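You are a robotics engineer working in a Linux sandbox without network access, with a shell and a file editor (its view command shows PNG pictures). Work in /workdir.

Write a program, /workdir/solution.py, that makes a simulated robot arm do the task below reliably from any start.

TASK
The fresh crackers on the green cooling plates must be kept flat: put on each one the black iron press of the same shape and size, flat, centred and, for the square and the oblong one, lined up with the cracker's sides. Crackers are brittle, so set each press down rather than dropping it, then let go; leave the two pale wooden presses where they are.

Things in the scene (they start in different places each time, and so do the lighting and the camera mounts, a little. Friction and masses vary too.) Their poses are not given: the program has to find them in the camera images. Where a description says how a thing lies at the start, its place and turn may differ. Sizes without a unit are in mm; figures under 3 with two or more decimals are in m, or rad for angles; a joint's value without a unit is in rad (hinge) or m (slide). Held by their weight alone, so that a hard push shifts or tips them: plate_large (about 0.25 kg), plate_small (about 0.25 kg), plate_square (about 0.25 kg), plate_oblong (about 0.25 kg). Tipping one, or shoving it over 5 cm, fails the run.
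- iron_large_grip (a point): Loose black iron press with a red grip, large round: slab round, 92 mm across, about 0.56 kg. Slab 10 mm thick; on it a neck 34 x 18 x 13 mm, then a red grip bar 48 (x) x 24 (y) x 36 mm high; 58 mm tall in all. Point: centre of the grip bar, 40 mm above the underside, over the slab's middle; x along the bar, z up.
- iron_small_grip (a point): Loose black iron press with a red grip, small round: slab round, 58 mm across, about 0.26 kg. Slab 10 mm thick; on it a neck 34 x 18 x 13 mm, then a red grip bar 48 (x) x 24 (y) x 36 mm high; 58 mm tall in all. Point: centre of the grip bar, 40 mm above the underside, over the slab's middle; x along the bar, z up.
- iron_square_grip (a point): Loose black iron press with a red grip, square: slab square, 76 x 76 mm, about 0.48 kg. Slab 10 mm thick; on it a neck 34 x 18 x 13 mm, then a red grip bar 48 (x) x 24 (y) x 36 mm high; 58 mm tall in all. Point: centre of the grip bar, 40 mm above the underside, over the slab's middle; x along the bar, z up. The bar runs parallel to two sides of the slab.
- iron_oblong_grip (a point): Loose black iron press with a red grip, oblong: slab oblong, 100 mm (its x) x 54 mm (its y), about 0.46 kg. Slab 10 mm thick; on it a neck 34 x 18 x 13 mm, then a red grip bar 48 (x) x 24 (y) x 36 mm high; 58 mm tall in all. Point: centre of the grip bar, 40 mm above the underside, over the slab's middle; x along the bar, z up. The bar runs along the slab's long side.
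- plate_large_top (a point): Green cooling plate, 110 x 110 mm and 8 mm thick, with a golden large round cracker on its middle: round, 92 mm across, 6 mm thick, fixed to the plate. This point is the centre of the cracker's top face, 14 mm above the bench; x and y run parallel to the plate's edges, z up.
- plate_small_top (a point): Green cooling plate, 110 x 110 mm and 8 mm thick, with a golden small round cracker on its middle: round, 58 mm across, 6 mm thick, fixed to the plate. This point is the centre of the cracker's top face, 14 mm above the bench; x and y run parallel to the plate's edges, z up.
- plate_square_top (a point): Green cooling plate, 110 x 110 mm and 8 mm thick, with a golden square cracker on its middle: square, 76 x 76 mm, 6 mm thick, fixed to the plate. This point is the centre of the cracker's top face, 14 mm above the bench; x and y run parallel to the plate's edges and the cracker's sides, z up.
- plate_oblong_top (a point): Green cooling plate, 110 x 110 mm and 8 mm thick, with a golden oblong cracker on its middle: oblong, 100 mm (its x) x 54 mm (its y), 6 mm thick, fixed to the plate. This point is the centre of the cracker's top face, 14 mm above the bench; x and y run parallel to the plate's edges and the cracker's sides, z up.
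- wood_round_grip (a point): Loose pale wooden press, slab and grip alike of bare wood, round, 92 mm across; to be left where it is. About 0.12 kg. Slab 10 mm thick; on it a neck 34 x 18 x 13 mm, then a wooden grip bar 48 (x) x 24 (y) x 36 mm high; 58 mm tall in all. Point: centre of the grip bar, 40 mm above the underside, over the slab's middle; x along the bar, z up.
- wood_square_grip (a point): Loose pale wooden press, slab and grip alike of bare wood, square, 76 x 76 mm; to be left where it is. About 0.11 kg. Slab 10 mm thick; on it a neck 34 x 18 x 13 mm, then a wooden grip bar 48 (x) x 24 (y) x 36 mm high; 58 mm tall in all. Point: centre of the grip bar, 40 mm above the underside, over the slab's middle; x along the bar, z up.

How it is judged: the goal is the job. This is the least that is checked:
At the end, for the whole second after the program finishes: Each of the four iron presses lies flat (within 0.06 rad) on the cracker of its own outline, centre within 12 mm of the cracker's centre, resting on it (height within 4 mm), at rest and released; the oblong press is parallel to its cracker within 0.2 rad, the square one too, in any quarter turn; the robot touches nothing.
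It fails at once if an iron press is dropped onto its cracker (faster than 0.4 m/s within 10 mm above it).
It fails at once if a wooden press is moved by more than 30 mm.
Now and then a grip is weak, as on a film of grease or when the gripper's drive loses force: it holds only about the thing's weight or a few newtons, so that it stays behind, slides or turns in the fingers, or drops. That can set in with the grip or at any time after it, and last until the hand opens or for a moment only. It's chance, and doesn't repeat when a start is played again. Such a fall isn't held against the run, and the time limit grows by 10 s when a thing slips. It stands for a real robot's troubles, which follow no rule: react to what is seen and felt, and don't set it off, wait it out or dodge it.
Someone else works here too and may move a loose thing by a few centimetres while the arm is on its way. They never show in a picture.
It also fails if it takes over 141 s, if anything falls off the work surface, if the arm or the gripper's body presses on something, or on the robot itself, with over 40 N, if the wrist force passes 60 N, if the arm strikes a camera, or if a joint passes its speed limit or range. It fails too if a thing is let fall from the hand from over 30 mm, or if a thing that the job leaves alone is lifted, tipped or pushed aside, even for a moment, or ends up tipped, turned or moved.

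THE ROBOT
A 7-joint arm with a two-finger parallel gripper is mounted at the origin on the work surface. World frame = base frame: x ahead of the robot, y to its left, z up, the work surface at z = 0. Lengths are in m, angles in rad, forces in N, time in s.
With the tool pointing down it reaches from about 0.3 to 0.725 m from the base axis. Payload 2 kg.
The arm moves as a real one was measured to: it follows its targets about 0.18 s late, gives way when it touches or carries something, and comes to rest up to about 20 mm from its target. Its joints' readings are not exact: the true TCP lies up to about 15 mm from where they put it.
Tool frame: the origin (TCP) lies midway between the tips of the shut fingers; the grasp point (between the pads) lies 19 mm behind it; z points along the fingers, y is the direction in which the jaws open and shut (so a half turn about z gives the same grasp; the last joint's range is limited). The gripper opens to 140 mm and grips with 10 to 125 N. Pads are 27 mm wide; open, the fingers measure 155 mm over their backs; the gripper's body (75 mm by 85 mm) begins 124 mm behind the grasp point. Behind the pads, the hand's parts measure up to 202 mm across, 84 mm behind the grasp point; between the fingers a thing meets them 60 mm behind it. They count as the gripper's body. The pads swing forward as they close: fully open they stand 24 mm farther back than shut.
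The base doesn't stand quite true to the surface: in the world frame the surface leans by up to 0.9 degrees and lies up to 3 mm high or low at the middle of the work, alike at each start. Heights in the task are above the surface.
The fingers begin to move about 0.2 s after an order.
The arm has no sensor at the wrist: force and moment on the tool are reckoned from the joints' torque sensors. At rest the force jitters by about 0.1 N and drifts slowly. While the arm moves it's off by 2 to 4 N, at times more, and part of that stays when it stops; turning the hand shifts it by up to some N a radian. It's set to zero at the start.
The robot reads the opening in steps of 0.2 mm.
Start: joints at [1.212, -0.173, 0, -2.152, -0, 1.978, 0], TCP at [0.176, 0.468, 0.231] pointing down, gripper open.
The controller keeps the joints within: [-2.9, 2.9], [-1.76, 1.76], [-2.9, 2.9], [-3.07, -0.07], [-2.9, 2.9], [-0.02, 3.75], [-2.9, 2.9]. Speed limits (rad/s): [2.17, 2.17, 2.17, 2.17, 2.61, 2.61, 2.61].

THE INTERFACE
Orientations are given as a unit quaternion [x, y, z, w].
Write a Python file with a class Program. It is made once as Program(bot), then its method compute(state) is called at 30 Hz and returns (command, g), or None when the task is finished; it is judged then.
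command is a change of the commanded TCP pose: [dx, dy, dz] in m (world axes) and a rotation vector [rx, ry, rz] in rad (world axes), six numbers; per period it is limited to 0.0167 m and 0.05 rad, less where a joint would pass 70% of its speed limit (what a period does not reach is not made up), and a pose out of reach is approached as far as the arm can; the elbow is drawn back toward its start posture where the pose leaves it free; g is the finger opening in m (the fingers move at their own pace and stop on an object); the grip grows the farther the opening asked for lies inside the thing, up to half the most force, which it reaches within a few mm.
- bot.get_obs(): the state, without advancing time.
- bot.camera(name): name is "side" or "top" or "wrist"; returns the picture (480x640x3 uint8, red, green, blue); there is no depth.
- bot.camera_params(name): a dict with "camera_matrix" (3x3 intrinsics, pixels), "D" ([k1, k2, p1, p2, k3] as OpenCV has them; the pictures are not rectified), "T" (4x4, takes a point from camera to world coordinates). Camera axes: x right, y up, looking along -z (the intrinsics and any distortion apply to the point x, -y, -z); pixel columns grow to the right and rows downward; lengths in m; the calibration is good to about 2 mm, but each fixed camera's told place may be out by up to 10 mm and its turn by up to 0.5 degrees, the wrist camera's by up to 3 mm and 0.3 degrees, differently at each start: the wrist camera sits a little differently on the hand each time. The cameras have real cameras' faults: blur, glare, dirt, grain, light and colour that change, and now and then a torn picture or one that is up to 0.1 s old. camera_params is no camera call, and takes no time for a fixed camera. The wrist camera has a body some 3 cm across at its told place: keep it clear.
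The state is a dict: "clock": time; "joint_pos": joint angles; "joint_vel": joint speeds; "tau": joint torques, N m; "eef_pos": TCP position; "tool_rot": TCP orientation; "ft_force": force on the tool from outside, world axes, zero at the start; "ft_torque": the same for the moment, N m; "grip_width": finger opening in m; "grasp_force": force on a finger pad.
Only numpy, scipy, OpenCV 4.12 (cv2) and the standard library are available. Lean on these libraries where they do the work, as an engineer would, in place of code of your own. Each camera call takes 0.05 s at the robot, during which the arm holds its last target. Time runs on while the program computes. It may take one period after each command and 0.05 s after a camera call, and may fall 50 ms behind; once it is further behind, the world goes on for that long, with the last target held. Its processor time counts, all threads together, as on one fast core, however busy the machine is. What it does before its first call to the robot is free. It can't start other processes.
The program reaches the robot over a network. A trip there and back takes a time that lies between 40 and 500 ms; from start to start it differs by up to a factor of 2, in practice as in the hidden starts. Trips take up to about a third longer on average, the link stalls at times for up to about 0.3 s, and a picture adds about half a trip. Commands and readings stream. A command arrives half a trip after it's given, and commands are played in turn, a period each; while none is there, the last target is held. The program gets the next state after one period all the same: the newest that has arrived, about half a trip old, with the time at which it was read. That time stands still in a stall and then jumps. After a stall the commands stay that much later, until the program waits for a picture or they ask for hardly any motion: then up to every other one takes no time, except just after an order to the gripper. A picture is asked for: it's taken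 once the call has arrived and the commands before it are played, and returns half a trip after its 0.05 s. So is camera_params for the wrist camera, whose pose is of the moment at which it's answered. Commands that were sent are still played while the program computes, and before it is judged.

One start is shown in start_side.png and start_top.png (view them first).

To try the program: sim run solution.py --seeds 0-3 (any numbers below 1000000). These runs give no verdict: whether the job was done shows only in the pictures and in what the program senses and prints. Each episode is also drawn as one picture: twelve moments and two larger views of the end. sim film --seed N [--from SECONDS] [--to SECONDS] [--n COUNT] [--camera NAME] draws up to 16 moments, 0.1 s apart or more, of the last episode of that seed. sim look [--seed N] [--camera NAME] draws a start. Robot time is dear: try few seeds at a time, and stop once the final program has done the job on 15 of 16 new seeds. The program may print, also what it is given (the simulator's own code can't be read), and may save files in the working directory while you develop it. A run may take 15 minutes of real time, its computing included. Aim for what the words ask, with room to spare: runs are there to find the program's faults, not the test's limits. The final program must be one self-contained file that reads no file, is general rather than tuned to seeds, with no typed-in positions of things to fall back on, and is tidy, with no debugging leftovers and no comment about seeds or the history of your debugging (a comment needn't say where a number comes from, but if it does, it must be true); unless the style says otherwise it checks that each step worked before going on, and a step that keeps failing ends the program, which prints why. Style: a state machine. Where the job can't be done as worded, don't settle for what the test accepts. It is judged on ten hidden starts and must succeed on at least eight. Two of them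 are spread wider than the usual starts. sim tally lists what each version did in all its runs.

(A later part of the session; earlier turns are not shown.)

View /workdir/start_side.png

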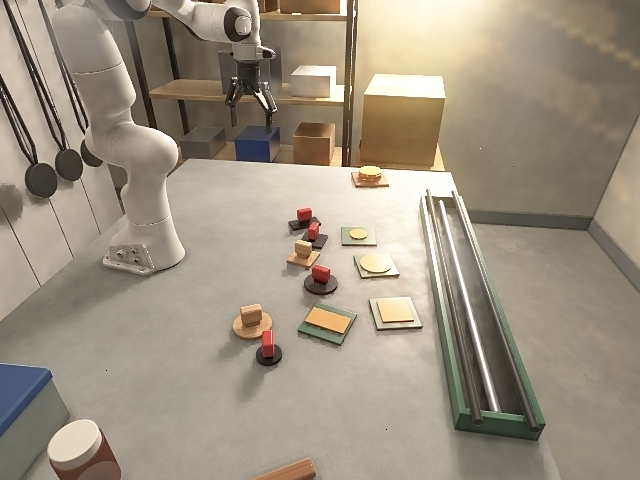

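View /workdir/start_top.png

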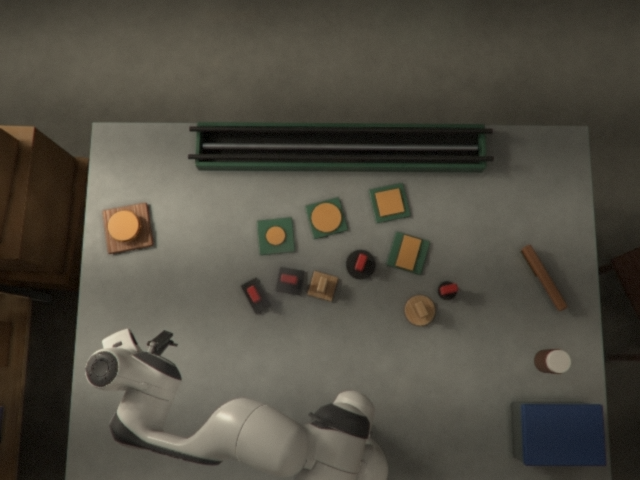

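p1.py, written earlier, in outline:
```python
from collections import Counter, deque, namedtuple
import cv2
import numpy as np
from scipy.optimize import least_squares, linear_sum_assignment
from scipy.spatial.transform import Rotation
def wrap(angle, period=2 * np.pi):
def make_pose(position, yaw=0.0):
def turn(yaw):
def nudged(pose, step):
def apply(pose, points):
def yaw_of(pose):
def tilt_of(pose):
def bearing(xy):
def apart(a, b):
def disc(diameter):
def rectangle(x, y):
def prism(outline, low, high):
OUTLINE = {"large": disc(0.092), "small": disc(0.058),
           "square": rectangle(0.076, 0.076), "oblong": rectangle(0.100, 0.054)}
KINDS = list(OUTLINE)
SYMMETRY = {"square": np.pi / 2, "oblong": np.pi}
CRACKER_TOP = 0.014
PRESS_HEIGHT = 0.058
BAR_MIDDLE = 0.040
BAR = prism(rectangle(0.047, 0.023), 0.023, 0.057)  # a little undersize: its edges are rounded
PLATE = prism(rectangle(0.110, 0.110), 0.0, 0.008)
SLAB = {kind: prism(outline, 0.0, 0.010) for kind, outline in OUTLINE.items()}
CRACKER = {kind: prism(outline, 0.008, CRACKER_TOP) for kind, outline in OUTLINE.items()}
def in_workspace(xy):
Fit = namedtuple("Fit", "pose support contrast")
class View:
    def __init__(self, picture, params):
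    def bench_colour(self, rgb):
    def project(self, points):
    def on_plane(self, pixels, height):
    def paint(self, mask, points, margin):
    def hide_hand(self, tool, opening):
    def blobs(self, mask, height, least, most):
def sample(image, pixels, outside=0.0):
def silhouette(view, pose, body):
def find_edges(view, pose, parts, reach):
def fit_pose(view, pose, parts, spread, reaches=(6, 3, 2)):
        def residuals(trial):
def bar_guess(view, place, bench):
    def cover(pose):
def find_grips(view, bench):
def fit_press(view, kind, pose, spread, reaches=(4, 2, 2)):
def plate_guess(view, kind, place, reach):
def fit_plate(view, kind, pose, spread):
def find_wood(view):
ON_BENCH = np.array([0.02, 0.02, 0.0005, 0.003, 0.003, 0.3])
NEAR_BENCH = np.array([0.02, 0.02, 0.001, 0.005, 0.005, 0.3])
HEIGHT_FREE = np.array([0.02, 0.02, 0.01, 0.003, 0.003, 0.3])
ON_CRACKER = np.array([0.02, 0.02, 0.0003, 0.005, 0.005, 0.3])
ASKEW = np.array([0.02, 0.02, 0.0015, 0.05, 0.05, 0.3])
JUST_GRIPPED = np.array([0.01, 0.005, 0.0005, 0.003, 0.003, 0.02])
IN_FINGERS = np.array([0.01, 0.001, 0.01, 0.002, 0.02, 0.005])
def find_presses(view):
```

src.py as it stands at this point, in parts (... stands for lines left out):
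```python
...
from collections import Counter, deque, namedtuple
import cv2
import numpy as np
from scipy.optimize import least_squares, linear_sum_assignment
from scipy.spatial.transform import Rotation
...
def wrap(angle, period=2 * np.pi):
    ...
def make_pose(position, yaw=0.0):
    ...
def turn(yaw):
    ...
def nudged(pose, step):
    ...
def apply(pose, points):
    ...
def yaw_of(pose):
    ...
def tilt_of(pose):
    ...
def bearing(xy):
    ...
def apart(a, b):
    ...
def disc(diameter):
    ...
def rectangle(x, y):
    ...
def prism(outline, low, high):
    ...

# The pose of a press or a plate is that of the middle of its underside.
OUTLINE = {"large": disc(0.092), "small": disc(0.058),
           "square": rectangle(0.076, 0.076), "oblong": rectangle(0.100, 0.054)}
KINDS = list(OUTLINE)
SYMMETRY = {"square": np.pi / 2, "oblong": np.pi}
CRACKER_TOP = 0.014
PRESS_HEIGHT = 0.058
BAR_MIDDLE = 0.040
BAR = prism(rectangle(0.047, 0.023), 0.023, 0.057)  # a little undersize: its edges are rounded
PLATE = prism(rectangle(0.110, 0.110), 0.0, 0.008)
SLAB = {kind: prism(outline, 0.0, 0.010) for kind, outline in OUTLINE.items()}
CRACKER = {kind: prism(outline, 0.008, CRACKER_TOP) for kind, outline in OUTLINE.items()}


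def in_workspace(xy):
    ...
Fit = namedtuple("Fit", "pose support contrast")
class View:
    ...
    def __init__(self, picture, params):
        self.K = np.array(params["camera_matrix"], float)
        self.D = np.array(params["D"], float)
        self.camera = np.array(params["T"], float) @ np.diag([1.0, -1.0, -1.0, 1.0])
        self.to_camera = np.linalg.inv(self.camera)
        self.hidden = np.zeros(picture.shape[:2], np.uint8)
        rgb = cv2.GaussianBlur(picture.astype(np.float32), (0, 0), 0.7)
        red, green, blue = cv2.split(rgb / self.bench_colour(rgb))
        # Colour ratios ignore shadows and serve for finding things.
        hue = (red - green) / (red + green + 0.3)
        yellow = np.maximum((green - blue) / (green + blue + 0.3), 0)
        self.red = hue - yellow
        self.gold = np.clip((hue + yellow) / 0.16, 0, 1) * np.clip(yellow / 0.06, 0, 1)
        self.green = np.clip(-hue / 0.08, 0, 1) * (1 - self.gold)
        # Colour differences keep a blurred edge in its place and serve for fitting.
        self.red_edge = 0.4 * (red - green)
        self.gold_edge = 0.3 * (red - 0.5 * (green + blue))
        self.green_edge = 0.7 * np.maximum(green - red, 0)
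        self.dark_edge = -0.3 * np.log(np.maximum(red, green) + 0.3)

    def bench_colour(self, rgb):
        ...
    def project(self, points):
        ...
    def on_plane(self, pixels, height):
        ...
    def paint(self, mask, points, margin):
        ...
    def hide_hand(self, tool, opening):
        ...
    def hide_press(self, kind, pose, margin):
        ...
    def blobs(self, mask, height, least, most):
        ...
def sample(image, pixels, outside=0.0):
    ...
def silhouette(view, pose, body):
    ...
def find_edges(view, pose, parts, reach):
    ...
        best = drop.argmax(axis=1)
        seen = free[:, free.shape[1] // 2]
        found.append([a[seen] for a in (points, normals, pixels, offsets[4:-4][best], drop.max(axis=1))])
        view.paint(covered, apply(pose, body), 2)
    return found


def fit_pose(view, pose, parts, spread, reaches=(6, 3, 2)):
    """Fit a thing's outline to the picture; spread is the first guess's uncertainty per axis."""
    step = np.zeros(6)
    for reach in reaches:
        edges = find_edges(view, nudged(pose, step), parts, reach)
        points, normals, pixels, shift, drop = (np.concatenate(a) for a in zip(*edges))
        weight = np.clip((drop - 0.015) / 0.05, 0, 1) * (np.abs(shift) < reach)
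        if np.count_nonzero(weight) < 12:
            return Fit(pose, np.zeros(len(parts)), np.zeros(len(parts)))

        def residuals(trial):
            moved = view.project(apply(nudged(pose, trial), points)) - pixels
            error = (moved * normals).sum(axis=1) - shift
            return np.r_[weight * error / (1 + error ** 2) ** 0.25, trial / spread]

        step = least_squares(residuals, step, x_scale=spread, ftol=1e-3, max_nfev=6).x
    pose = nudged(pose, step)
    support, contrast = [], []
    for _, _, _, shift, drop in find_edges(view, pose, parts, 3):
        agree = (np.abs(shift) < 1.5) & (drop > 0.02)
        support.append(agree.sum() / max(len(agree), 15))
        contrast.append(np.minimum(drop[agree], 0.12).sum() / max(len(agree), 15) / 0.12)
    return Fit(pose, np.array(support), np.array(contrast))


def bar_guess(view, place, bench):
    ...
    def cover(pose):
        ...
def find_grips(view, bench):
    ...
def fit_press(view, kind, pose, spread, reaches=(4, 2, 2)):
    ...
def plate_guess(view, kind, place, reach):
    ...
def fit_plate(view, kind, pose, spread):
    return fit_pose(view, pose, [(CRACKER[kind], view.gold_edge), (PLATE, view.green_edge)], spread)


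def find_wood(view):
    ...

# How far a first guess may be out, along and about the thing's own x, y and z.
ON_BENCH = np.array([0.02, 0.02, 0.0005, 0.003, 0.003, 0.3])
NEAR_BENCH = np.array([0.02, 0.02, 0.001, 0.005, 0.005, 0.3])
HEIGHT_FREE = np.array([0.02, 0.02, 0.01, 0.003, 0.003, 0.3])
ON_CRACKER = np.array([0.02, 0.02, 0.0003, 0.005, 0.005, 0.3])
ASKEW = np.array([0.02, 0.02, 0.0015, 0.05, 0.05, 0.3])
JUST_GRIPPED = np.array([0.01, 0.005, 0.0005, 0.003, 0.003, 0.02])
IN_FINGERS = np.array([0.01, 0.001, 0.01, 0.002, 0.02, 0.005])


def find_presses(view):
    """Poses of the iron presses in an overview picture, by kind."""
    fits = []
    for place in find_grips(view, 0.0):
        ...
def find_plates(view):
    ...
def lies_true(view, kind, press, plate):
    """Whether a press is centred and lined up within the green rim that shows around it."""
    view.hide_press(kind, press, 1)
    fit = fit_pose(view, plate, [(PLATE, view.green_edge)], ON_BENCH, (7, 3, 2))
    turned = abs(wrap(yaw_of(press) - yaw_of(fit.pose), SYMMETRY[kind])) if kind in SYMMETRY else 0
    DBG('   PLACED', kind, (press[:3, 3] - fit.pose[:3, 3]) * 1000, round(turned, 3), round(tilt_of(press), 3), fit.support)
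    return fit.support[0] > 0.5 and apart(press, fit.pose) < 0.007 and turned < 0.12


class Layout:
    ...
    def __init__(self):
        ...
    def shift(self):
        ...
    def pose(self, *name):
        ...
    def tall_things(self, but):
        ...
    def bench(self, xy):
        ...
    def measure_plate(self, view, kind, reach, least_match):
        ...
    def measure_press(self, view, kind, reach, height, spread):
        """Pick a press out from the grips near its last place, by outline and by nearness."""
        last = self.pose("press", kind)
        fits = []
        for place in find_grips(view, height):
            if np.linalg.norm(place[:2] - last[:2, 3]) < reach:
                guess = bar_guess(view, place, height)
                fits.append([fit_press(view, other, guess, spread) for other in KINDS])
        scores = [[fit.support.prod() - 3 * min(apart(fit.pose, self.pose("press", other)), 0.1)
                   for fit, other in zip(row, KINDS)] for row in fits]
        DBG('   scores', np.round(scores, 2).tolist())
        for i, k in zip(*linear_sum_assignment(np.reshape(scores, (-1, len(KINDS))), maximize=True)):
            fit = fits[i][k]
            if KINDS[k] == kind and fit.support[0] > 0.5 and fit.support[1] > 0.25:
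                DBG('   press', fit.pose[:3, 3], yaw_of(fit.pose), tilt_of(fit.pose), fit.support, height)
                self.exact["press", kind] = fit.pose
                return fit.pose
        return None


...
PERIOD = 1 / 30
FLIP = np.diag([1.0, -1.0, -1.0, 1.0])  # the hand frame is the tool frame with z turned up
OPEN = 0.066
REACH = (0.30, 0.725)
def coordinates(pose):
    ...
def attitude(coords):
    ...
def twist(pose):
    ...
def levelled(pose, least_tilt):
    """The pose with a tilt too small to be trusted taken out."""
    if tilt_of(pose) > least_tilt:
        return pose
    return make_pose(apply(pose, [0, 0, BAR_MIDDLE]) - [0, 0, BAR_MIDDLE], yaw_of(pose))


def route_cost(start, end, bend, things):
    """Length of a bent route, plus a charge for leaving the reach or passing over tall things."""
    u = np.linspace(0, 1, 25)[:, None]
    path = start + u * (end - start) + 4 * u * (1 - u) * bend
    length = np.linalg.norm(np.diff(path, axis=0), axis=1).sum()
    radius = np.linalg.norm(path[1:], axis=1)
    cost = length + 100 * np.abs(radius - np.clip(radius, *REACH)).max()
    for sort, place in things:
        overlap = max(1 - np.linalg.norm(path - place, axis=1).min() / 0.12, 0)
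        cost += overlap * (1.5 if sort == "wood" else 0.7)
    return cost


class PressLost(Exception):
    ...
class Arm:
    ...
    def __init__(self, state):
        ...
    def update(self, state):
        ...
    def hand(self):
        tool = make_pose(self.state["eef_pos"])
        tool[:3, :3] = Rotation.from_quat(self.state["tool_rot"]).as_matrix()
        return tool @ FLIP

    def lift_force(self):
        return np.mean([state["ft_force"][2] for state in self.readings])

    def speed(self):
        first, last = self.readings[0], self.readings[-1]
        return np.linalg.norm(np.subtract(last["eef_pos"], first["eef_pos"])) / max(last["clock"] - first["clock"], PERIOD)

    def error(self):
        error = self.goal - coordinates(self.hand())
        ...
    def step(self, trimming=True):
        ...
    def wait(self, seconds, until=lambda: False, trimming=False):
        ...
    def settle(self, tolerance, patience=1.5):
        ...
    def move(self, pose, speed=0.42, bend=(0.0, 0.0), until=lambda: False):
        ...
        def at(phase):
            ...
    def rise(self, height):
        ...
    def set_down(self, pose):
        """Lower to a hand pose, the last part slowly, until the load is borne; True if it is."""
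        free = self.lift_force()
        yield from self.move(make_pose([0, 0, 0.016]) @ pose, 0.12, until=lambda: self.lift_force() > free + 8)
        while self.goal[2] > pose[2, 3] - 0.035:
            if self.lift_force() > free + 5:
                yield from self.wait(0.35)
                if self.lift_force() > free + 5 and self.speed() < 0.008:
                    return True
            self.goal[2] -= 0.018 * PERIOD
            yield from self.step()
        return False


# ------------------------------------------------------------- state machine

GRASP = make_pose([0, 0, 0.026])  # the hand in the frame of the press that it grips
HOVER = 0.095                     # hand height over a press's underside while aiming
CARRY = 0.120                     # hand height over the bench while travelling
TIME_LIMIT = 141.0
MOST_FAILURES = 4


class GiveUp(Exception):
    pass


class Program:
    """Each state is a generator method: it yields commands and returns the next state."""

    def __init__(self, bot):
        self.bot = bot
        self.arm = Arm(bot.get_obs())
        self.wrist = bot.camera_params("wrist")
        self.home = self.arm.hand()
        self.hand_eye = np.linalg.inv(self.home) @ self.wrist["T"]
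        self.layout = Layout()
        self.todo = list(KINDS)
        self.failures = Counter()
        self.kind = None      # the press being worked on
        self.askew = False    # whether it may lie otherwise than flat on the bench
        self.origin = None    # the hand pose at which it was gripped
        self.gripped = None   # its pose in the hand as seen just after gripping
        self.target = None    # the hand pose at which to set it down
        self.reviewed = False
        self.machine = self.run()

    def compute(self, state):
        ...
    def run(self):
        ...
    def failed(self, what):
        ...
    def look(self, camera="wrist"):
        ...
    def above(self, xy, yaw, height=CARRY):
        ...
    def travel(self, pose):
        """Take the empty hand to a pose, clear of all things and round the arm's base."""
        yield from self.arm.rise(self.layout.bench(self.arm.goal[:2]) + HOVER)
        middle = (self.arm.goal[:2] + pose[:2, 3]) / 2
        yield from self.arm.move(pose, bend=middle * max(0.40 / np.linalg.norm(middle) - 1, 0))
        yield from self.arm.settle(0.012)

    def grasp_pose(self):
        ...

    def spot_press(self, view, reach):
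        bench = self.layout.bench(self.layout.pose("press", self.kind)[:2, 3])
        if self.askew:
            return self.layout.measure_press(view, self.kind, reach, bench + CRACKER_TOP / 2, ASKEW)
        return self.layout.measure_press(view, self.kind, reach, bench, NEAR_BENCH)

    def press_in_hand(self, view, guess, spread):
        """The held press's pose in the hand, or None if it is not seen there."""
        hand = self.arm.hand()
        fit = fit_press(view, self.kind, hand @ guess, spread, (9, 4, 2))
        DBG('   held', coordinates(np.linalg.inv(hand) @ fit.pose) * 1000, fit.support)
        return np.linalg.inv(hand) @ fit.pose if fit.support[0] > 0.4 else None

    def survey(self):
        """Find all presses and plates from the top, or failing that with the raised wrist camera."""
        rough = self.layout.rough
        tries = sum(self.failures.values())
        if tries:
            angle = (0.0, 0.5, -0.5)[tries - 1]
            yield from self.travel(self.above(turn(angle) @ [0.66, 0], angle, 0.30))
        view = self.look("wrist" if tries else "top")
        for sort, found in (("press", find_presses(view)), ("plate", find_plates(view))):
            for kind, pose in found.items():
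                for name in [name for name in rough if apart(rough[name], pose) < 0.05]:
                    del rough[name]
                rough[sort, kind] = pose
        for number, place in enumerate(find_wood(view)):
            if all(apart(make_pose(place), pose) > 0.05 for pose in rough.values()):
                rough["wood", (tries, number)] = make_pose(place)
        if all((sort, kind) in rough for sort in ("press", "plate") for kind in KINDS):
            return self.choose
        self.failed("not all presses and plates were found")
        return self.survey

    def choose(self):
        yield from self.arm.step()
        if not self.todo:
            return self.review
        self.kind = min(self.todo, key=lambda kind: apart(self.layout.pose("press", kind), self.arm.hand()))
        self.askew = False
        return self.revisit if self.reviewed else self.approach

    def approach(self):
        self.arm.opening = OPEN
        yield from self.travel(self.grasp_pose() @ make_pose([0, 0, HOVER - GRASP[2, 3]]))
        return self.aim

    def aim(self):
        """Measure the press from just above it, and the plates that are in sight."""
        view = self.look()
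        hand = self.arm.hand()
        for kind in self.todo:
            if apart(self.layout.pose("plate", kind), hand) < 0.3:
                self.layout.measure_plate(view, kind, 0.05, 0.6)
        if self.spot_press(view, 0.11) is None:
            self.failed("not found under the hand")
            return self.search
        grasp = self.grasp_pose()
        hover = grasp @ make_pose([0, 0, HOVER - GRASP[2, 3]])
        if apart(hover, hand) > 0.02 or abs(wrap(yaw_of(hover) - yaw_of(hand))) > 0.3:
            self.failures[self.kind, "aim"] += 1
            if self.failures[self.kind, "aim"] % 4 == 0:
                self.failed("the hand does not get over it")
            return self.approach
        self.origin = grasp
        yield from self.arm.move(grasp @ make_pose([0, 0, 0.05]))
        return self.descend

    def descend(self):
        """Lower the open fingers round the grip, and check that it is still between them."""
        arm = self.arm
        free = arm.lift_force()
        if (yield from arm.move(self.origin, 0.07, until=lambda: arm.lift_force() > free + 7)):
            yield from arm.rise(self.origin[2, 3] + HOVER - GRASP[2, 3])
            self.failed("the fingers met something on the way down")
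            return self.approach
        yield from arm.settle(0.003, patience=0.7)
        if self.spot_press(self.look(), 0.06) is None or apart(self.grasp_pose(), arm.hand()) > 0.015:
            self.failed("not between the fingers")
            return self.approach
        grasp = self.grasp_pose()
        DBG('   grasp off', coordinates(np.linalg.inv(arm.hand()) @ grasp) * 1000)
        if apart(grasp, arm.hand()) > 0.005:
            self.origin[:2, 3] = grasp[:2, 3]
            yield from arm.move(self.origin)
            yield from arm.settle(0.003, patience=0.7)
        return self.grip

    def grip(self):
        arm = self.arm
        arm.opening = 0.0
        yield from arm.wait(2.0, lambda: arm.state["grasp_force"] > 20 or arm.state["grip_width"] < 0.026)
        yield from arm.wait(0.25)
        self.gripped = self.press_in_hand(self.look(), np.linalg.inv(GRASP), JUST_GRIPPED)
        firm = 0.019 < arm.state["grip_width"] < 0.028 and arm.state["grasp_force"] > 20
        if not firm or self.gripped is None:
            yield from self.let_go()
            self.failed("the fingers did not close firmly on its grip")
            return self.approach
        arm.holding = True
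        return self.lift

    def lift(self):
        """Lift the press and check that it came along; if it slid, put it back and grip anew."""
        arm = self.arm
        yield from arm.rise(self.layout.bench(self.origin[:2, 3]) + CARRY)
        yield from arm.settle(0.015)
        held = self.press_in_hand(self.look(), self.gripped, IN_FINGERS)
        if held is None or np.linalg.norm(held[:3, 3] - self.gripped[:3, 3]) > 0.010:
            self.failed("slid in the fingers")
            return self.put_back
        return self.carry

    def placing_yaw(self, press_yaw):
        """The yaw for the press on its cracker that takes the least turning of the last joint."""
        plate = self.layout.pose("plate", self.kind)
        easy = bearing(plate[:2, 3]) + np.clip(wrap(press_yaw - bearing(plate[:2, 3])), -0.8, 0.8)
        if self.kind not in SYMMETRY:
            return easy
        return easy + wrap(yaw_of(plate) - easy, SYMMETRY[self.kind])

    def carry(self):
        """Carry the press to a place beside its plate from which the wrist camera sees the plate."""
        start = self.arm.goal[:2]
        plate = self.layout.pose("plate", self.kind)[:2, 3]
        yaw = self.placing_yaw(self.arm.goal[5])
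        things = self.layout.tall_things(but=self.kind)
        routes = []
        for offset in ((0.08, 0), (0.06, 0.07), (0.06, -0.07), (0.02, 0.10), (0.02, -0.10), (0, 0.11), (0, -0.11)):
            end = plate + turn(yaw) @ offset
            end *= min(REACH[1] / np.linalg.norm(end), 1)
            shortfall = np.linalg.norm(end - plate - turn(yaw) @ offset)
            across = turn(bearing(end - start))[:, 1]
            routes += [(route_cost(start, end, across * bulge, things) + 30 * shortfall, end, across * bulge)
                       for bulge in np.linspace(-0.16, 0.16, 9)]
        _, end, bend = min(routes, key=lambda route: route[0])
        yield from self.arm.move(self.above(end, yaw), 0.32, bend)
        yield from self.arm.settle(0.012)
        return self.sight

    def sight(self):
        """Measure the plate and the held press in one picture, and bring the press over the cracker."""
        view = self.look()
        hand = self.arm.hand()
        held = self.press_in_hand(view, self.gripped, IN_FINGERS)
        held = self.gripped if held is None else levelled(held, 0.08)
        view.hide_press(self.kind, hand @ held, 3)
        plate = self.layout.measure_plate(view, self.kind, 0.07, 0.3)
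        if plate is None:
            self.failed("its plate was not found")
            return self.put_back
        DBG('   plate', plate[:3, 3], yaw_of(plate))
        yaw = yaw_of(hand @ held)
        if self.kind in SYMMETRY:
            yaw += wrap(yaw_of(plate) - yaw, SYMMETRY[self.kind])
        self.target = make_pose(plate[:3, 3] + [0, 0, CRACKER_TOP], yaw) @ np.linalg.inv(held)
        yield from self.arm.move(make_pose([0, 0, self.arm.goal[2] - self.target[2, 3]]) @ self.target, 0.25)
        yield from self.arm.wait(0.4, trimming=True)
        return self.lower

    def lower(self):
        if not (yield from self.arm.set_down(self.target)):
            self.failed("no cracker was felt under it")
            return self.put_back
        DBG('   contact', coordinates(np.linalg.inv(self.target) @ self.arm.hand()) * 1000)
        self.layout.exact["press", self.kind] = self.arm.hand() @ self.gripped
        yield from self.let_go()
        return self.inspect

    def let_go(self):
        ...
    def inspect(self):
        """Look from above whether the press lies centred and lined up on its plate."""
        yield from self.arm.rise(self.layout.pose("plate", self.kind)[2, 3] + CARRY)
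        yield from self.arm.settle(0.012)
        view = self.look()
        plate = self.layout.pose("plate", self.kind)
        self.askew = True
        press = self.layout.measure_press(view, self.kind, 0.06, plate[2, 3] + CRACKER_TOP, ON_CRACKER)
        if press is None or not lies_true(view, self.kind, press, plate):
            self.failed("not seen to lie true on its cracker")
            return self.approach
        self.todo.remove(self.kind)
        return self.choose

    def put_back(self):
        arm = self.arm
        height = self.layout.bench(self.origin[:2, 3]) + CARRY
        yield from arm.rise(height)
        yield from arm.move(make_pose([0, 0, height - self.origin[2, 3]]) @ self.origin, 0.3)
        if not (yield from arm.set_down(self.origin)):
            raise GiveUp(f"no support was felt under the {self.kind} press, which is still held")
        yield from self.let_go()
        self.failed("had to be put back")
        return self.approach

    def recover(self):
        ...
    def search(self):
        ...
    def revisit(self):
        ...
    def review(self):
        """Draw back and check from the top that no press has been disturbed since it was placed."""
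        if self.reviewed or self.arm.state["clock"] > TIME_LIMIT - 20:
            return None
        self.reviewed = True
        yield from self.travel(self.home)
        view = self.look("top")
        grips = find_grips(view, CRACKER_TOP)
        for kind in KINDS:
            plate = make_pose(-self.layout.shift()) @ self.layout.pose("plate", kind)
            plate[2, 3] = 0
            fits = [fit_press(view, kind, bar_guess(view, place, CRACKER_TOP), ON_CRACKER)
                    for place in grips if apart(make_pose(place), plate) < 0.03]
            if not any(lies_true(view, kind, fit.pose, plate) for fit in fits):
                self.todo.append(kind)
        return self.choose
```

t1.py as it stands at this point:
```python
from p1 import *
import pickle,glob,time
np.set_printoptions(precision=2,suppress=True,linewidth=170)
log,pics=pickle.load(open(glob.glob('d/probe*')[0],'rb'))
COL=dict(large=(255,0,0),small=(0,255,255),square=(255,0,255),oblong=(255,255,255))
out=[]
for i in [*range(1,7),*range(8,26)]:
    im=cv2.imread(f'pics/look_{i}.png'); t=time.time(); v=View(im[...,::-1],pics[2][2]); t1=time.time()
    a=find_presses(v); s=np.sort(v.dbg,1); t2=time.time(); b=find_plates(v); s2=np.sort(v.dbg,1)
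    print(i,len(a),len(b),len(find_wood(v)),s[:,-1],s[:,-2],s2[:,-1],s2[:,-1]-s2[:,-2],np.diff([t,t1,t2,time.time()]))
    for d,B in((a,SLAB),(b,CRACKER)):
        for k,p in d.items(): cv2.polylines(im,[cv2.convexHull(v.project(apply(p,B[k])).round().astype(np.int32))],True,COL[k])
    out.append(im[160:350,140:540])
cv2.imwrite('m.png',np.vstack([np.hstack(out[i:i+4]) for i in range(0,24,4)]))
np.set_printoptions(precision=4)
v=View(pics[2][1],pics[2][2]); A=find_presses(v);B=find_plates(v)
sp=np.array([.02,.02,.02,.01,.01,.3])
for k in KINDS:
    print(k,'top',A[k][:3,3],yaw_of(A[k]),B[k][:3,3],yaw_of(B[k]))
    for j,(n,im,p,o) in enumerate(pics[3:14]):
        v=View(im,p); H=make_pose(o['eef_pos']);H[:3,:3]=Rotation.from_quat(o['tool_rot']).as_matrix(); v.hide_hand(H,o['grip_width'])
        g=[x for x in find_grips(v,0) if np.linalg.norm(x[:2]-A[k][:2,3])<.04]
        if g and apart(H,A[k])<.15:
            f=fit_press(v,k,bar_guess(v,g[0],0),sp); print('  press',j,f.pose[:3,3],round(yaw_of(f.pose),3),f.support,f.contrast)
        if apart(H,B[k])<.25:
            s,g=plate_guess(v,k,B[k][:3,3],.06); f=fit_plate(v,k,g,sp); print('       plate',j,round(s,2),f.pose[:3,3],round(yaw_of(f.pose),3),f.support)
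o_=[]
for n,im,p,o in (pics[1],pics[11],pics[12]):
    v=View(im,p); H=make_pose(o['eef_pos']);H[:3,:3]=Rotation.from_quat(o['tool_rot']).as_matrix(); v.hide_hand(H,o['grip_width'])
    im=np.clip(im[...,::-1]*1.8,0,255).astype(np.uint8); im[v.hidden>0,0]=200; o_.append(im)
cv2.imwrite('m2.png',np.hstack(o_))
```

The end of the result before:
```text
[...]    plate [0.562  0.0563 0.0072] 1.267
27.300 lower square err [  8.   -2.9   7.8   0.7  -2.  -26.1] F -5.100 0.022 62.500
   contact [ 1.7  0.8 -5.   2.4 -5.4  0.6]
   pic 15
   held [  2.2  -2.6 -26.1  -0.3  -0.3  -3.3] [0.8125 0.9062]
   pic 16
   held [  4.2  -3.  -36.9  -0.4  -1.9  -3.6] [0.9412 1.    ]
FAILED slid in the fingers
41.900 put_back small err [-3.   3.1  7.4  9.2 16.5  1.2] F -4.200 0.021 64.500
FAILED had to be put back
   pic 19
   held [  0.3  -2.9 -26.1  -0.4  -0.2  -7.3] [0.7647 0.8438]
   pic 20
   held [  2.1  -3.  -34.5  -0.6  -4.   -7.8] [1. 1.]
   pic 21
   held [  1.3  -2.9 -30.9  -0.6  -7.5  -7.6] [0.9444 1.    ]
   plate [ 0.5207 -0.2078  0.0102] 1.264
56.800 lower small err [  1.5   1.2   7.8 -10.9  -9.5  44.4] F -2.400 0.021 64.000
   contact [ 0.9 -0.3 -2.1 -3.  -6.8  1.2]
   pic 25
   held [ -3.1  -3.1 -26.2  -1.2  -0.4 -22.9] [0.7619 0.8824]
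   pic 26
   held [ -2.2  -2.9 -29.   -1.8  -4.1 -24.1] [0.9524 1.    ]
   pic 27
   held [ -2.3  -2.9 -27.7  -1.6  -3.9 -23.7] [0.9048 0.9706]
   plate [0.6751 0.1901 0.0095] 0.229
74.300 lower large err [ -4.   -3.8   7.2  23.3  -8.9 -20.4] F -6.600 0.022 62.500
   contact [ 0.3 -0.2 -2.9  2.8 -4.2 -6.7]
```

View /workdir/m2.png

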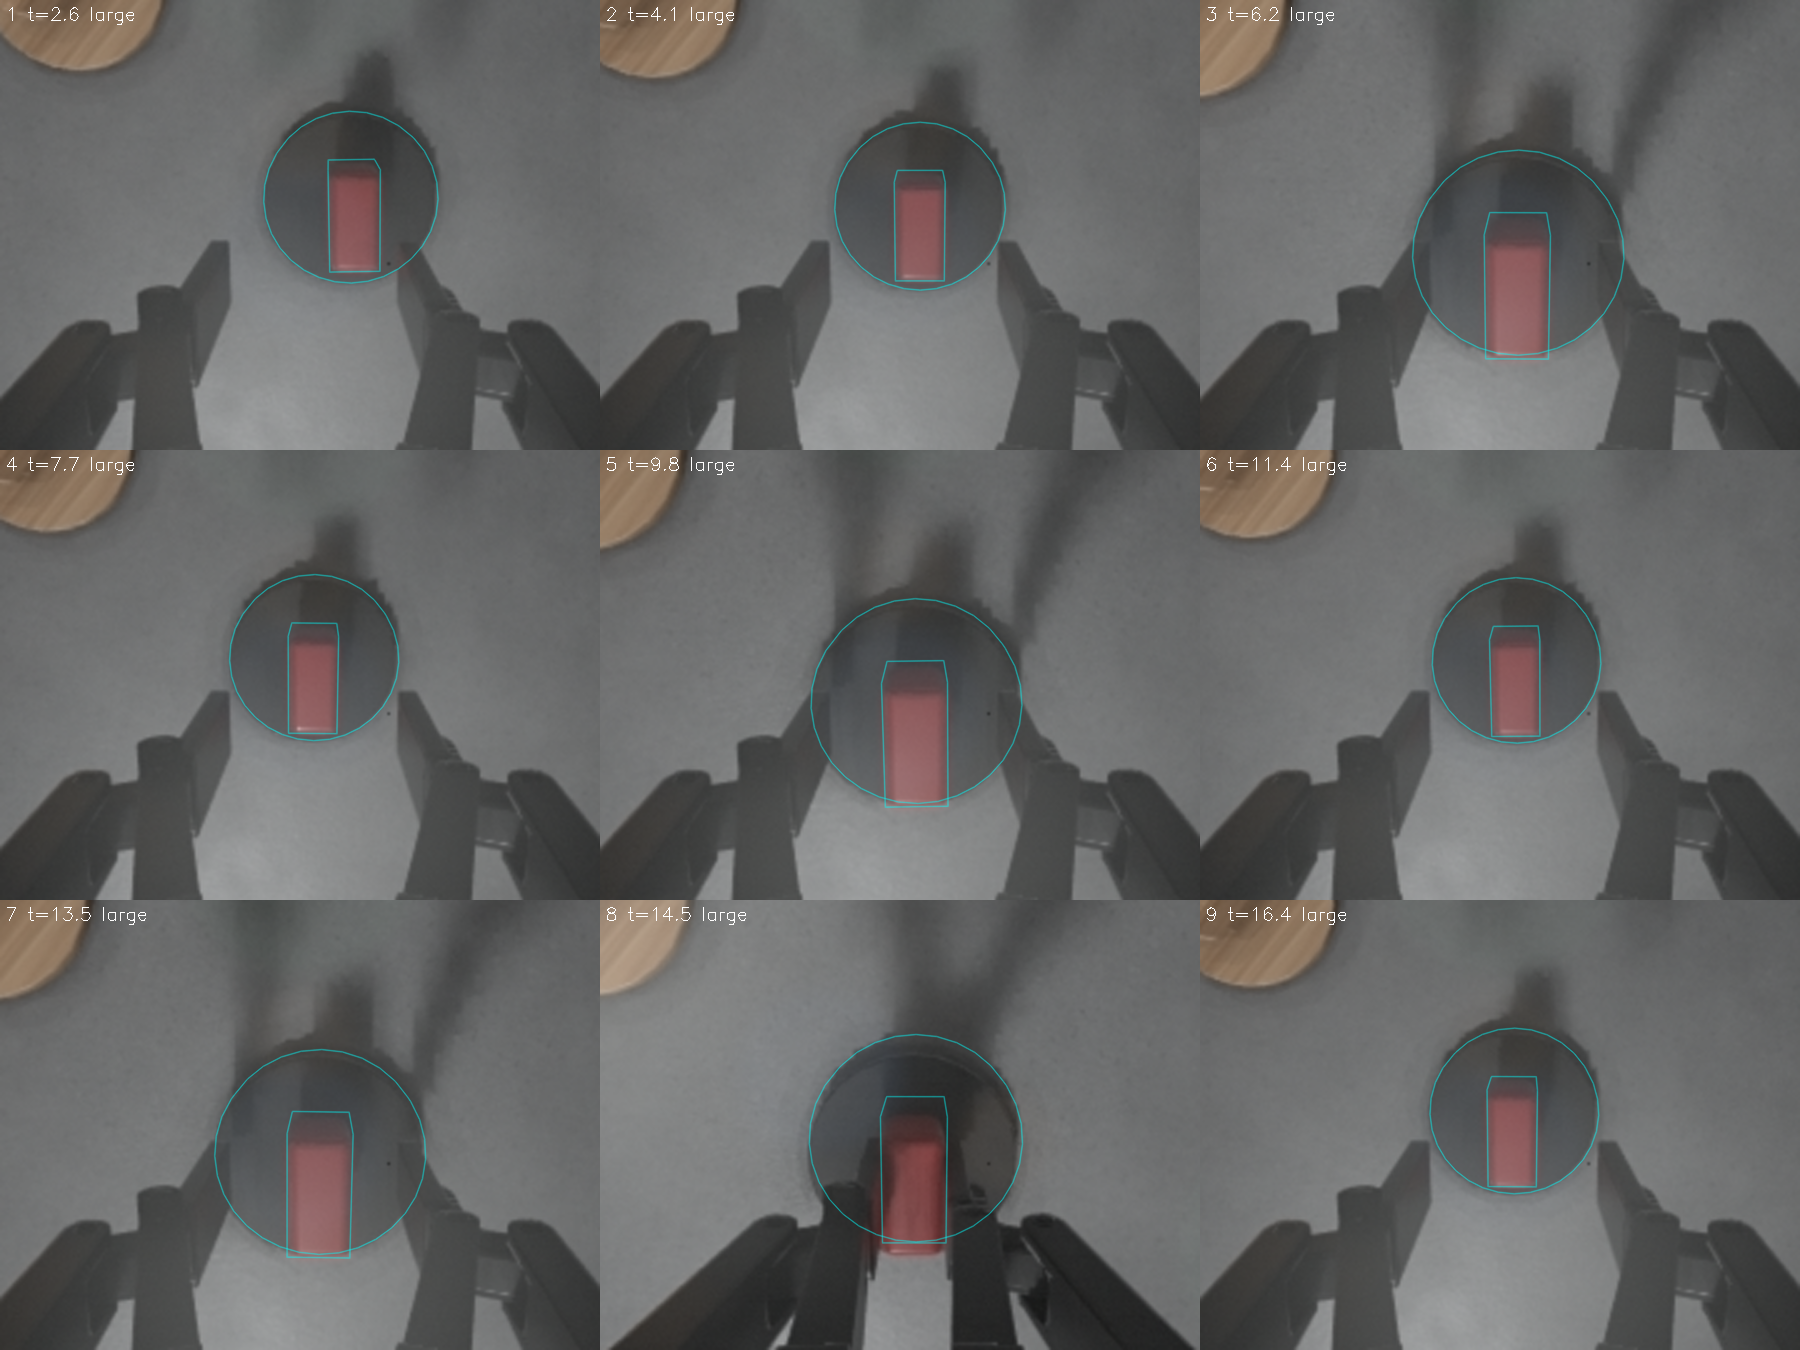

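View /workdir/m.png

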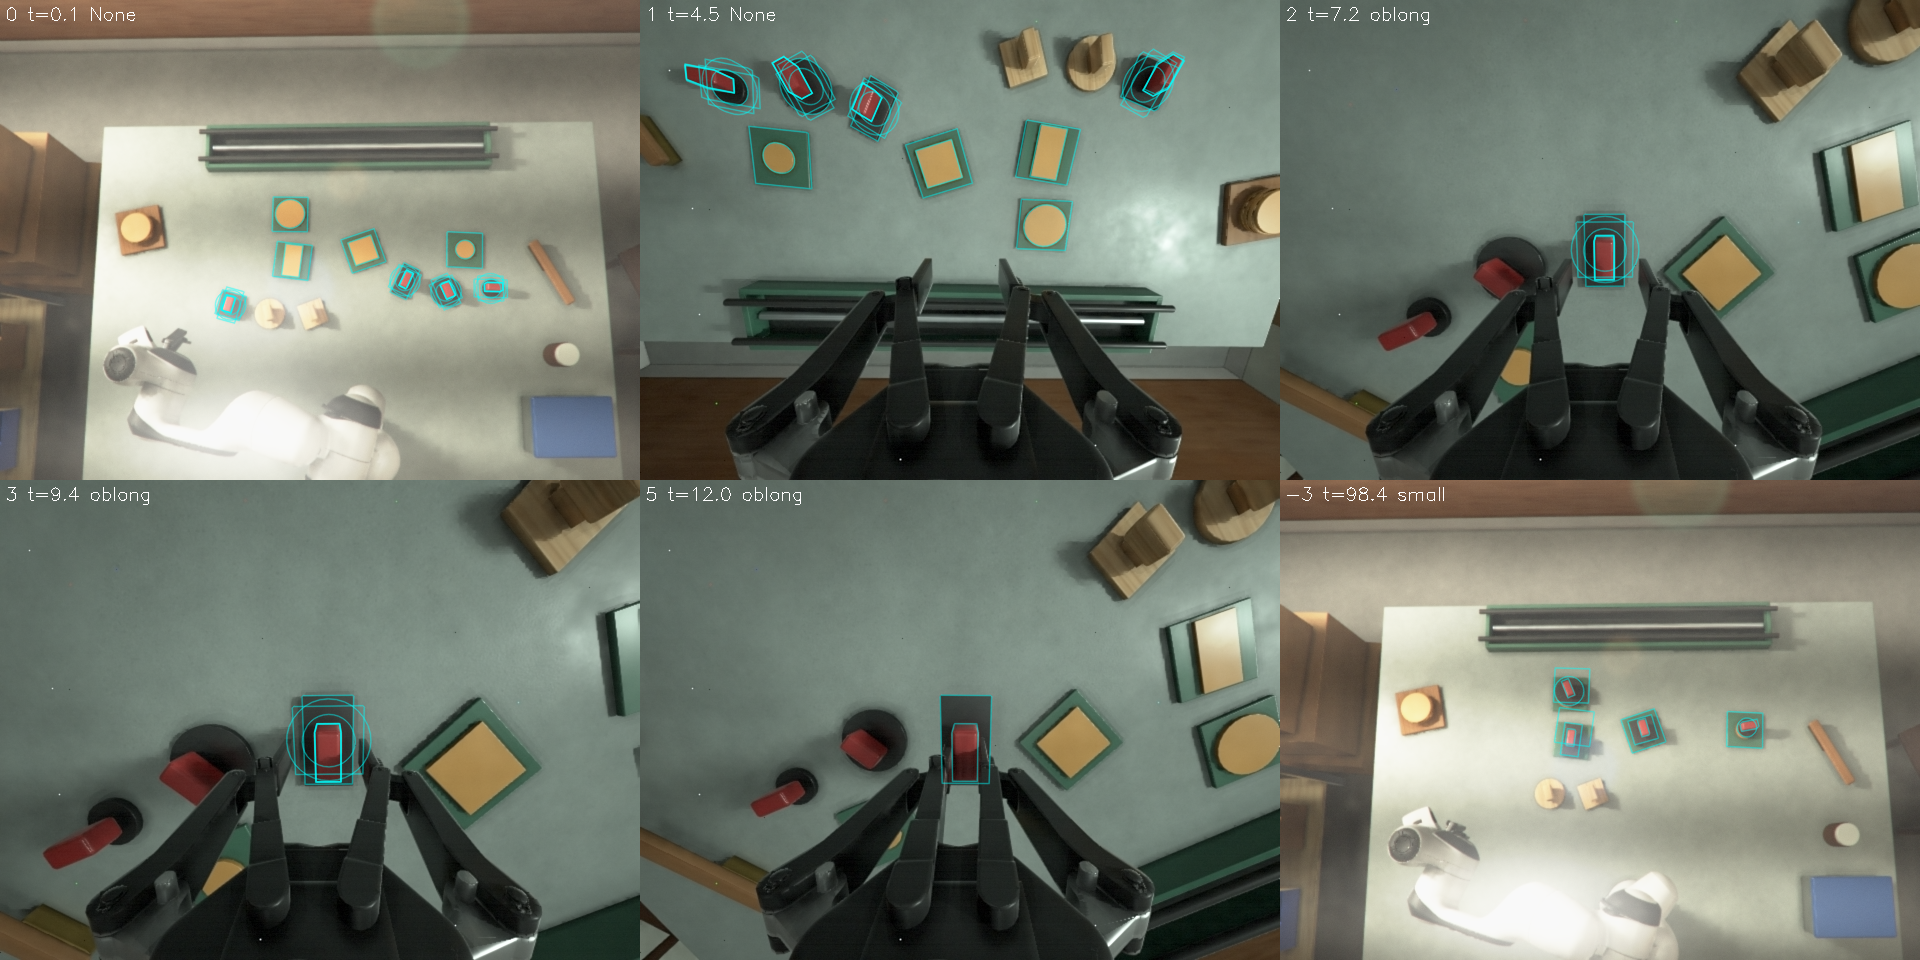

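```bash
cd /workdir; python3 - <<'E'
s=open('src.py').read()
def rep(a,b):
    global s
    assert a in s,a
    s=s.replace(a,b)
def between(a,b,new):
    global s
    i=s.index(a); j=s.index(b,i); s=s[:i]+new+s[j:]
rep('''        red, green, blue = cv2.split''','''        rgb = np.maximum(rgb - 0.8 * np.percentile(rgb[::4, 160:480:4], 1), 0)  # lens haze
        red, green, blue = cv2.split''')
rep("self.red_edge = 0.4 * (red - green)","self.red_edge = 1.3 * (red - green) / (red + green + 1.2)")
rep("BAR = prism(rectangle(0.047, 0.023), 0.023, 0.057)  # a little undersize: its edges are rounded","BAR = prism(rectangle(0.048, 0.024), 0.022, 0.058)")
rep("PRESS_HEIGHT = 0.058\n","")
rep('''reaches=(6, 3, 2)):
    """Fit a thing's outline to the picture; spread is the first guess's uncertainty per axis."""''','''reaches, bleed=0.0):
    """Fit a thing's outline to the picture.

    spread: the first guess's uncertainty per axis; reaches: how many pixels each
    round searches for edges; bleed: how many pixels the colour spills past them.
    """''')
rep(".sum(axis=1) - shift\n",".sum(axis=1) - shift + bleed\n")
rep("(PLATE, view.green_edge)], spread)","(PLATE, view.green_edge)], spread, (6, 3, 2), 0.4)")
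rep("JUST_GRIPPED = np.array([0.01, 0.005, 0.0005, 0.003, 0.003, 0.02])\n","")
rep("IN_FINGERS = np.array([0.01, 0.001, 0.01, 0.002, 0.02, 0.005])","IN_FINGERS = np.array([0.01, 0.005, 0.01, 0.002, 0.02, 0.02])")
rep('''within the green rim that shows around it."""''','''within its plate's rim; None if the rim is not seen."""''')
rep("    return fit.support[0] > 0.5 and apart(press, fit.pose) < 0.007 and turned < 0.12",'''    if fit.support[0] < 0.6:
        return None
    return bool(apart(press, fit.pose) < 0.007 and turned < 0.12)''')
rep("fit.support[0] > 0.5 and fit.support[1] > 0.25","fit.support[0] > 0.4 and fit.support.sum() > 0.8")
rep('''        while self.goal[2] > pose[2, 3] - 0.035:''','''        if self.lift_force() < free + 5:
            yield from self.wait(1.2, lambda: np.linalg.norm(self.error()[:2]) < 0.005, trimming=True)
        while self.goal[2] > pose[2, 3] - 0.035:''')
rep('''MOST_FAILURES = 4
''','''MOST_FAILURES = 4
# Where the hand stands off a thing, in its own axes, to look at it; glare calls for another side.
EMPTY_VIEWPOINTS = ((0.0, 0.0), (0.04, 0.11), (0.04, -0.11))
LADEN_VIEWPOINTS = ((0.08, 0.0), (0.06, 0.07), (0.06, -0.07), (0.02, 0.10), (0.02, -0.10),
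                    (0.0, 0.11), (0.0, -0.11))
''')
rep('''def route_cost(''','''def within_reach(xy):
    radius = np.linalg.norm(xy)
    return xy * np.clip(radius, *REACH) / radius


def route_cost(''')
rep("        self.gripped = None   # its pose in the hand as seen just after gripping\n","        self.held = None      # its pose in the hand\n        self.blind_spots = []  # places from which the thing now sought could not be made out\n")
between("    def press_in_hand","    def survey",'''    def measure_held(self, view):
        """Update the press's pose in the hand, allowing for its having slid or swung."""
        hand = self.arm.hand()
        best = None
        for drop, swing in ((0, 0), (0.012, 0), (0.024, 0), (0.01, 0.25), (0.01, -0.25)):
            guess = nudged(hand, [0, 0, -drop, 0, swing, 0]) @ self.held
            fit = fit_press(view, self.kind, guess, IN_FINGERS, (6, 3, 2))
            if best is None or fit.support.prod() > best.support.prod():
                best = fit
            if best.support.prod() > 0.75:
                break
        DBG('   held', coordinates(np.linalg.inv(hand) @ best.pose) * 1000, best.support)
        if best.support.prod() > 0.5:
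            self.held = levelled(np.linalg.inv(hand) @ best.pose, 0.08)

    def viewpoint(self, height):
        """A hand pose over the press, or beside it if it could not be made out from there."""
        grasp = self.grasp_pose()
        pose = grasp @ make_pose([0, 0, height - GRASP[2, 3]])
        offset = EMPTY_VIEWPOINTS[len(self.blind_spots) % len(EMPTY_VIEWPOINTS)]
        pose[:2, 3] = within_reach(pose[:2, 3] + turn(yaw_of(grasp)) @ offset)
        return pose

    def not_seen(self, what):
        self.blind_spots.append(self.arm.goal[:2].copy())
        self.failed(what)

''')
between("    def approach","    def placing_yaw",'''    def approach(self):
        yield from self.travel(self.viewpoint(HOVER))
        return self.aim

    def aim(self):
        """Measure the press from just above it, and the plates that are in sight."""
        view = self.look()
        expected = self.grasp_pose()
        for kind in self.todo:
            if apart(self.layout.pose("plate", kind), expected) < 0.3:
                self.layout.measure_plate(view, kind, 0.05, 0.6)
        if self.spot_press(view, 0.11) is None:
            self.not_seen("not found under the hand")
            return self.search
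        self.origin = self.grasp_pose()
        if apart(self.origin, expected) > 0.05:
            self.failed("not where it was expected")
            return self.approach
        self.blind_spots = []
        hand = self.arm.hand()
        if apart(self.origin, hand) > 0.02 or abs(wrap(yaw_of(self.origin) - yaw_of(hand))) > 0.3:
            yield from self.travel(self.viewpoint(HOVER))
        yield from self.arm.move(self.origin @ make_pose([0, 0, 0.05]))
        return self.descend

    def descend(self):
        """Lower the open fingers round the grip, and check that it has not moved away."""
        arm = self.arm
        free = arm.lift_force()

        def touching():
            return arm.lift_force() > free + 7

        if (yield from arm.move(self.origin, 0.07, until=touching)) or (yield from arm.wait(0.3, touching)):
            yield from arm.rise(self.origin[2, 3] + HOVER - GRASP[2, 3])
            self.failed("the fingers met something on the way down")
            return self.approach
        yield from arm.settle(0.004, patience=0.5)
        if self.spot_press(self.look(), 0.06) is not None:
            grasp = self.grasp_pose()
            DBG('   grasp off', coordinates(np.linalg.inv(arm.hand()) @ grasp) * 1000)
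            if apart(grasp, arm.hand()) > 0.015:
                self.failed("not between the fingers")
                return self.approach
            if apart(grasp, arm.hand()) > 0.006:
                self.origin[:2, 3] += grasp[:2, 3] - arm.hand()[:2, 3]
                yield from arm.move(self.origin)
                yield from arm.wait(0.3)
        return self.grip

    def grip(self):
        arm = self.arm
        arm.opening = 0.0
        yield from arm.wait(2.0, lambda: arm.state["grasp_force"] > 20 or arm.state["grip_width"] < 0.026)
        yield from arm.wait(0.3)
        if not (yield from arm.wait(0.4, arm.grips_bar)):
            yield from self.let_go()
            self.failed("the fingers did not close firmly on its grip")
            return self.approach
        arm.holding = True
        self.held = np.linalg.inv(GRASP)
        return self.lift

    def lift(self):
        """Lift the press and check that it sits well in the fingers; if not, grip it anew."""
        yield from self.arm.rise(self.layout.bench(self.origin[:2, 3]) + CARRY)
        yield from self.arm.settle(0.015)
        self.measure_held(self.look())
        along, _, height = self.held[:3, 3]
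        if abs(along) > 0.016 or height < -0.044 or not self.arm.grips_bar():
            self.failed("sits badly in the fingers")
            return self.put_back
        return self.carry

''')
rep('''    def speed(self):''','''    def grips_bar(self):
        return 0.018 < self.state["grip_width"] < 0.028 and self.state["grasp_force"] > 20

    def speed(self):''')
between("        for offset in ((0.08, 0)","        yield from self.arm.settle(0.012)\n        return self.sight",'''        for offset in LADEN_VIEWPOINTS:
            wanted = plate + turn(yaw) @ offset
            end = within_reach(wanted)
            charge = 30 * np.linalg.norm(end - wanted)
            charge += sum(max(3 - 15 * np.linalg.norm(end - spot), 0) for spot in self.blind_spots)
            across = turn(bearing(end - start))[:, 1]
            routes += [(route_cost(start, end, across * bulge, things) + charge, end, across * bulge)
                       for bulge in np.linspace(-0.16, 0.16, 9)]
        _, end, bend = min(routes, key=lambda route: route[0])
        height = max(CARRY, CARRY - GRASP[2, 3] - self.held[2, 3])
        yield from self.arm.move(self.above(end, yaw, height), 0.32, bend)
''')
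between("        held = self.press_in_hand(view","        DBG('   plate'",'''        self.measure_held(view)
        view.hide_press(self.kind, hand @ self.held, 3)
        plate = self.layout.measure_plate(view, self.kind, 0.07, 0.3)
        if plate is None:
            self.not_seen("its plate was not found")
            return self.carry if len(self.blind_spots) < 3 else self.put_back
        self.blind_spots = []
''')
rep("yaw_of(hand @ held)","yaw_of(hand @ self.held)"); rep("np.linalg.inv(held)","np.linalg.inv(self.held)")
rep('''        self.layout.exact["press", self.kind] = self.arm.hand() @ self.gripped
''','''        press = self.arm.hand() @ self.held
        self.layout.exact["press", self.kind] = press
        if abs(self.arm.hand()[2, 3] - self.target[2, 3]) < 0.008:
            self.layout.exact["plate", self.kind][2, 3] = press[2, 3] - CRACKER_TOP
''')
between("        if press is None or not lies_true","        self.todo.remove",'''        verdict = None if press is None else lies_true(view, self.kind, press, plate)
        if verdict is None and len(self.blind_spots) < 2:
            self.not_seen("could not be made out on its plate")
            return self.revisit
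        self.blind_spots = []
        if not verdict:
            self.failed("does not lie true on its cracker")
            return self.approach
''')
rep('''        grasp = self.grasp_pose()
        yield from self.travel(self.above(grasp[:2, 3], yaw_of(grasp)))
''','''        yield from self.travel(self.viewpoint(CARRY - CRACKER_TOP))
''')
rep('''        if not (yield from arm.set_down(self.origin)):''','''        hanging = max(-self.held[2, 3] - GRASP[2, 3], 0)
        if not (yield from arm.set_down(make_pose([0, 0, hanging]) @ self.origin)):''')
between("            plate[2, 3] = 0\n","                self.todo.append",'''            presses = [fit_press(view, kind, bar_guess(view, place, CRACKER_TOP), ON_CRACKER).pose
                       for place in grips if apart(make_pose(place), plate) < 0.055]
            if not any(lies_true(view, kind, press, make_pose([*press[:2, 3], 0], yaw_of(plate)))
                       for press in presses):
''')
open('src.py','w').write(s)
E
cat > t3.py <<'E'
from src import *
import pickle,glob
log,pics=pickle.load(open(glob.glob('d/probe*')[0],'rb'))
import p1
for i in [*range(1,7),*range(8,26)]:
    im=cv2.imread(f'pics/look_{i}.png')[...,::-1]; v=View(im,pics[2][2]); w=p1.View(im,pics[2][2])
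    a,b,c,d=find_presses(v),find_plates(v),p1.find_presses(w),p1.find_plates(w)
    print(i,len(a),len(b),round(max([apart(a[k],c[k]) for k in a if k in c]+[apart(b[k],d[k]) for k in b]),3),end=' | ')
E
python3 t3.py; cat src.py tail.py > dev.py; sim run dev.py --seeds 9-12
```

```text
1 4 4 0.001 | 2 4 4 0.001 | 3 4 4 0.001 | 4 4 4 0.002 | 5 4 4 0.0 | 6 4 4 0.001 | 8 4 4 0.001 | 9 4 4 0.001 | 10 4 4 0.001 | 11 4 4 0.002 | 12 4 4 0.001 | 13 4 4 0.001 | 14 4 4 0.0 | 15 4 4 0.001 | 16 4 4 0.001 | 17 4 4 0.001 | 18 4 4 0.001 | 19 4 4 0.001 | 20 4 4 0.001 | 21 4 4 0.001 | 22 4 4 0.002 | 23 4 4 0.002 | 24 4 4 0.002 | 25 4 4 0.002 | seed 9: ran (91.74 s, 1.99 s of it while the program computed)
  peaks (forces smoothed over 0.04 s; joint_speed as a share of its limit): {'wrist_N': 11.2, 'joint_speed': 0.57}; upsets: ['iron_large was moved 22 mm at 1.5 s']
  printed:
    54.7 small press: the fingers did not close firmly on its grip
    69.2 small press: does not lie true on its cracker
    All four presses lie on their crackers.
    d/r179721
       PLACED large [ 4.9  4.8 14.1] 0 0.004 [0.9565]
       PLACED square [ 4.6  0.3 13.8] 0.009 0.008 [0.7955]
       PLACED oblong [ 2.4 -1.1 13.8] 0.011 0.010 [0.925]
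       PLACED small [ 5.2 -7.6 13.5] 0 0.003 [0.9643]
       PLACED small [ 2.7 -1.4 13.4] 0 0.003 [0.9091]
       PLACED large [ 7.   5.1 14. ] 0 0.002 [0.9375]
       PLACED small [ 1.5  3.1 14. ] 0 0.001 [1.]
       PLACED square [ 4.3 -0.9 14. ] 0.016 0.001 [1.]
       PLACED oblong [ 2.6 -3.5 14. ] 0.008 0.002 [0.8627]
       PLACED large [ 5.1  4.2 14. ] 0 0.004 [0.9556]
seed 10: ran (87.21 s, 1.97 s of it while the program computed)
  peaks (forces smoothed over 0.04 s; joint_speed as a share of its limit): {'wrist_N': 9.46, 'joint_speed': 0.64}
  printed:
    46.4 square press: does not lie true on its cracker
    All four presses lie on their crackers.
    d/r179644
       PLACED small [ 3.8  2.2 13.4] 0 0.011 [0.8889]
       PLACED large [ 3.1  0.3 13.8] 0 0.008 [1.]
       PLACED square [ 7.7  0.6 13.8] 0.008 0.008 [0.9091]
       PLACED square [ 0.7 -0.3 13.5] 0.004 0.008 [1.]
       PLACED oblong [ 2.1 -2.8 13.8] 0.041 0.011 [0.9]
       PLACED large [ 4.1 -3.7 14. ] 0 0.001 [0.9815]
       PLACED small [ 4.9 -0.5 14. ] 0 0.001 [1.]
       PLACED square [ 1.4 -0.8 14. ] 0.008 0.003 [1.]
       PLACED oblong [ 0.2 -7.2 14. ] 0.019 0.001 [0.8235]
       PLACED oblong [ 2.4 -2.9 13.8] 0.028 0.011 [0.875]
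seed 11: ran (87.36 s, 1.64 s of it while the program computed)
  peaks (forces smoothed over 0.04 s; joint_speed as a share of its limit): {'wrist_N': 11.9, 'joint_speed': 0.5}
  printed:
    32.9 oblong press: does not lie true on its cracker
    All four presses lie on their crackers.
    d/r179657
       PLACED square [ 3.3 -1.1 13.8] 0.018 0.008 [1.]
       PLACED oblong [ 8.9  4.7 14. ] 0.005 0.006 [0.881]
       PLACED oblong [ 2.1  0.  13.9] 0.035 0.006 [0.878]
       PLACED large [ 2.3  4.4 13.9] 0 0.004 [0.9608]
       PLACED small [ 4.2 -3.9 13.8] 0 0.004 [0.6346]
       PLACED large [ 3.7  3.7 14. ] 0 0.002 [0.9216]
       PLACED small [ 3.9 -2.7 14. ] 0 0.001 [1.]
       PLACED square [ 6.3 -1.6 14. ] 0.057 0.001 [1.]
       PLACED oblong [ 2.   3.1 14. ] 0.039 0.002 [0.9231]
seed 12: ran (75.59 s, 1.37 s of it while the program computed)
  peaks (forces smoothed over 0.04 s; joint_speed as a share of its limit): {'wrist_N': 10.4, 'joint_speed': 0.56}
  printed:
    All four presses lie on their crackers.
    d/r179530
       PLACED oblong [-1.8 -1.4 13.9] 0.022 0.008 [0.875]
       PLACED square [ 4.5 -0.6 13.7] 0.002 0.007 [0.9091]
       PLACED small [ 0.1 -1.5 13.4] 0 0.009 [0.9455]
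       PLACED large [ 5.8 -1.1 13.7] 0 0.007 [0.86]
       PLACED large [ 5.4 -0.7 14. ] 0 0.002 [0.9623]
       PLACED small [-1.9 -5.1 14. ] 0 0.001 [1.]
       PLACED square [ 4.2  0.2 14. ] 0.010 0.002 [1.]
       PLACED oblong [-2.5 -4.6 14. ] 0.013 0.001 [0.8654]
seed 9 drawn, picture: /workdir/pics/film_10_9.png
seed 10 drawn, picture: /workdir/pics/film_10_10.png
seed 11 drawn, picture: /workdir/pics/film_10_11.png
seed 12 drawn, picture: /workdir/pics/film_10_12.png
4 run
```

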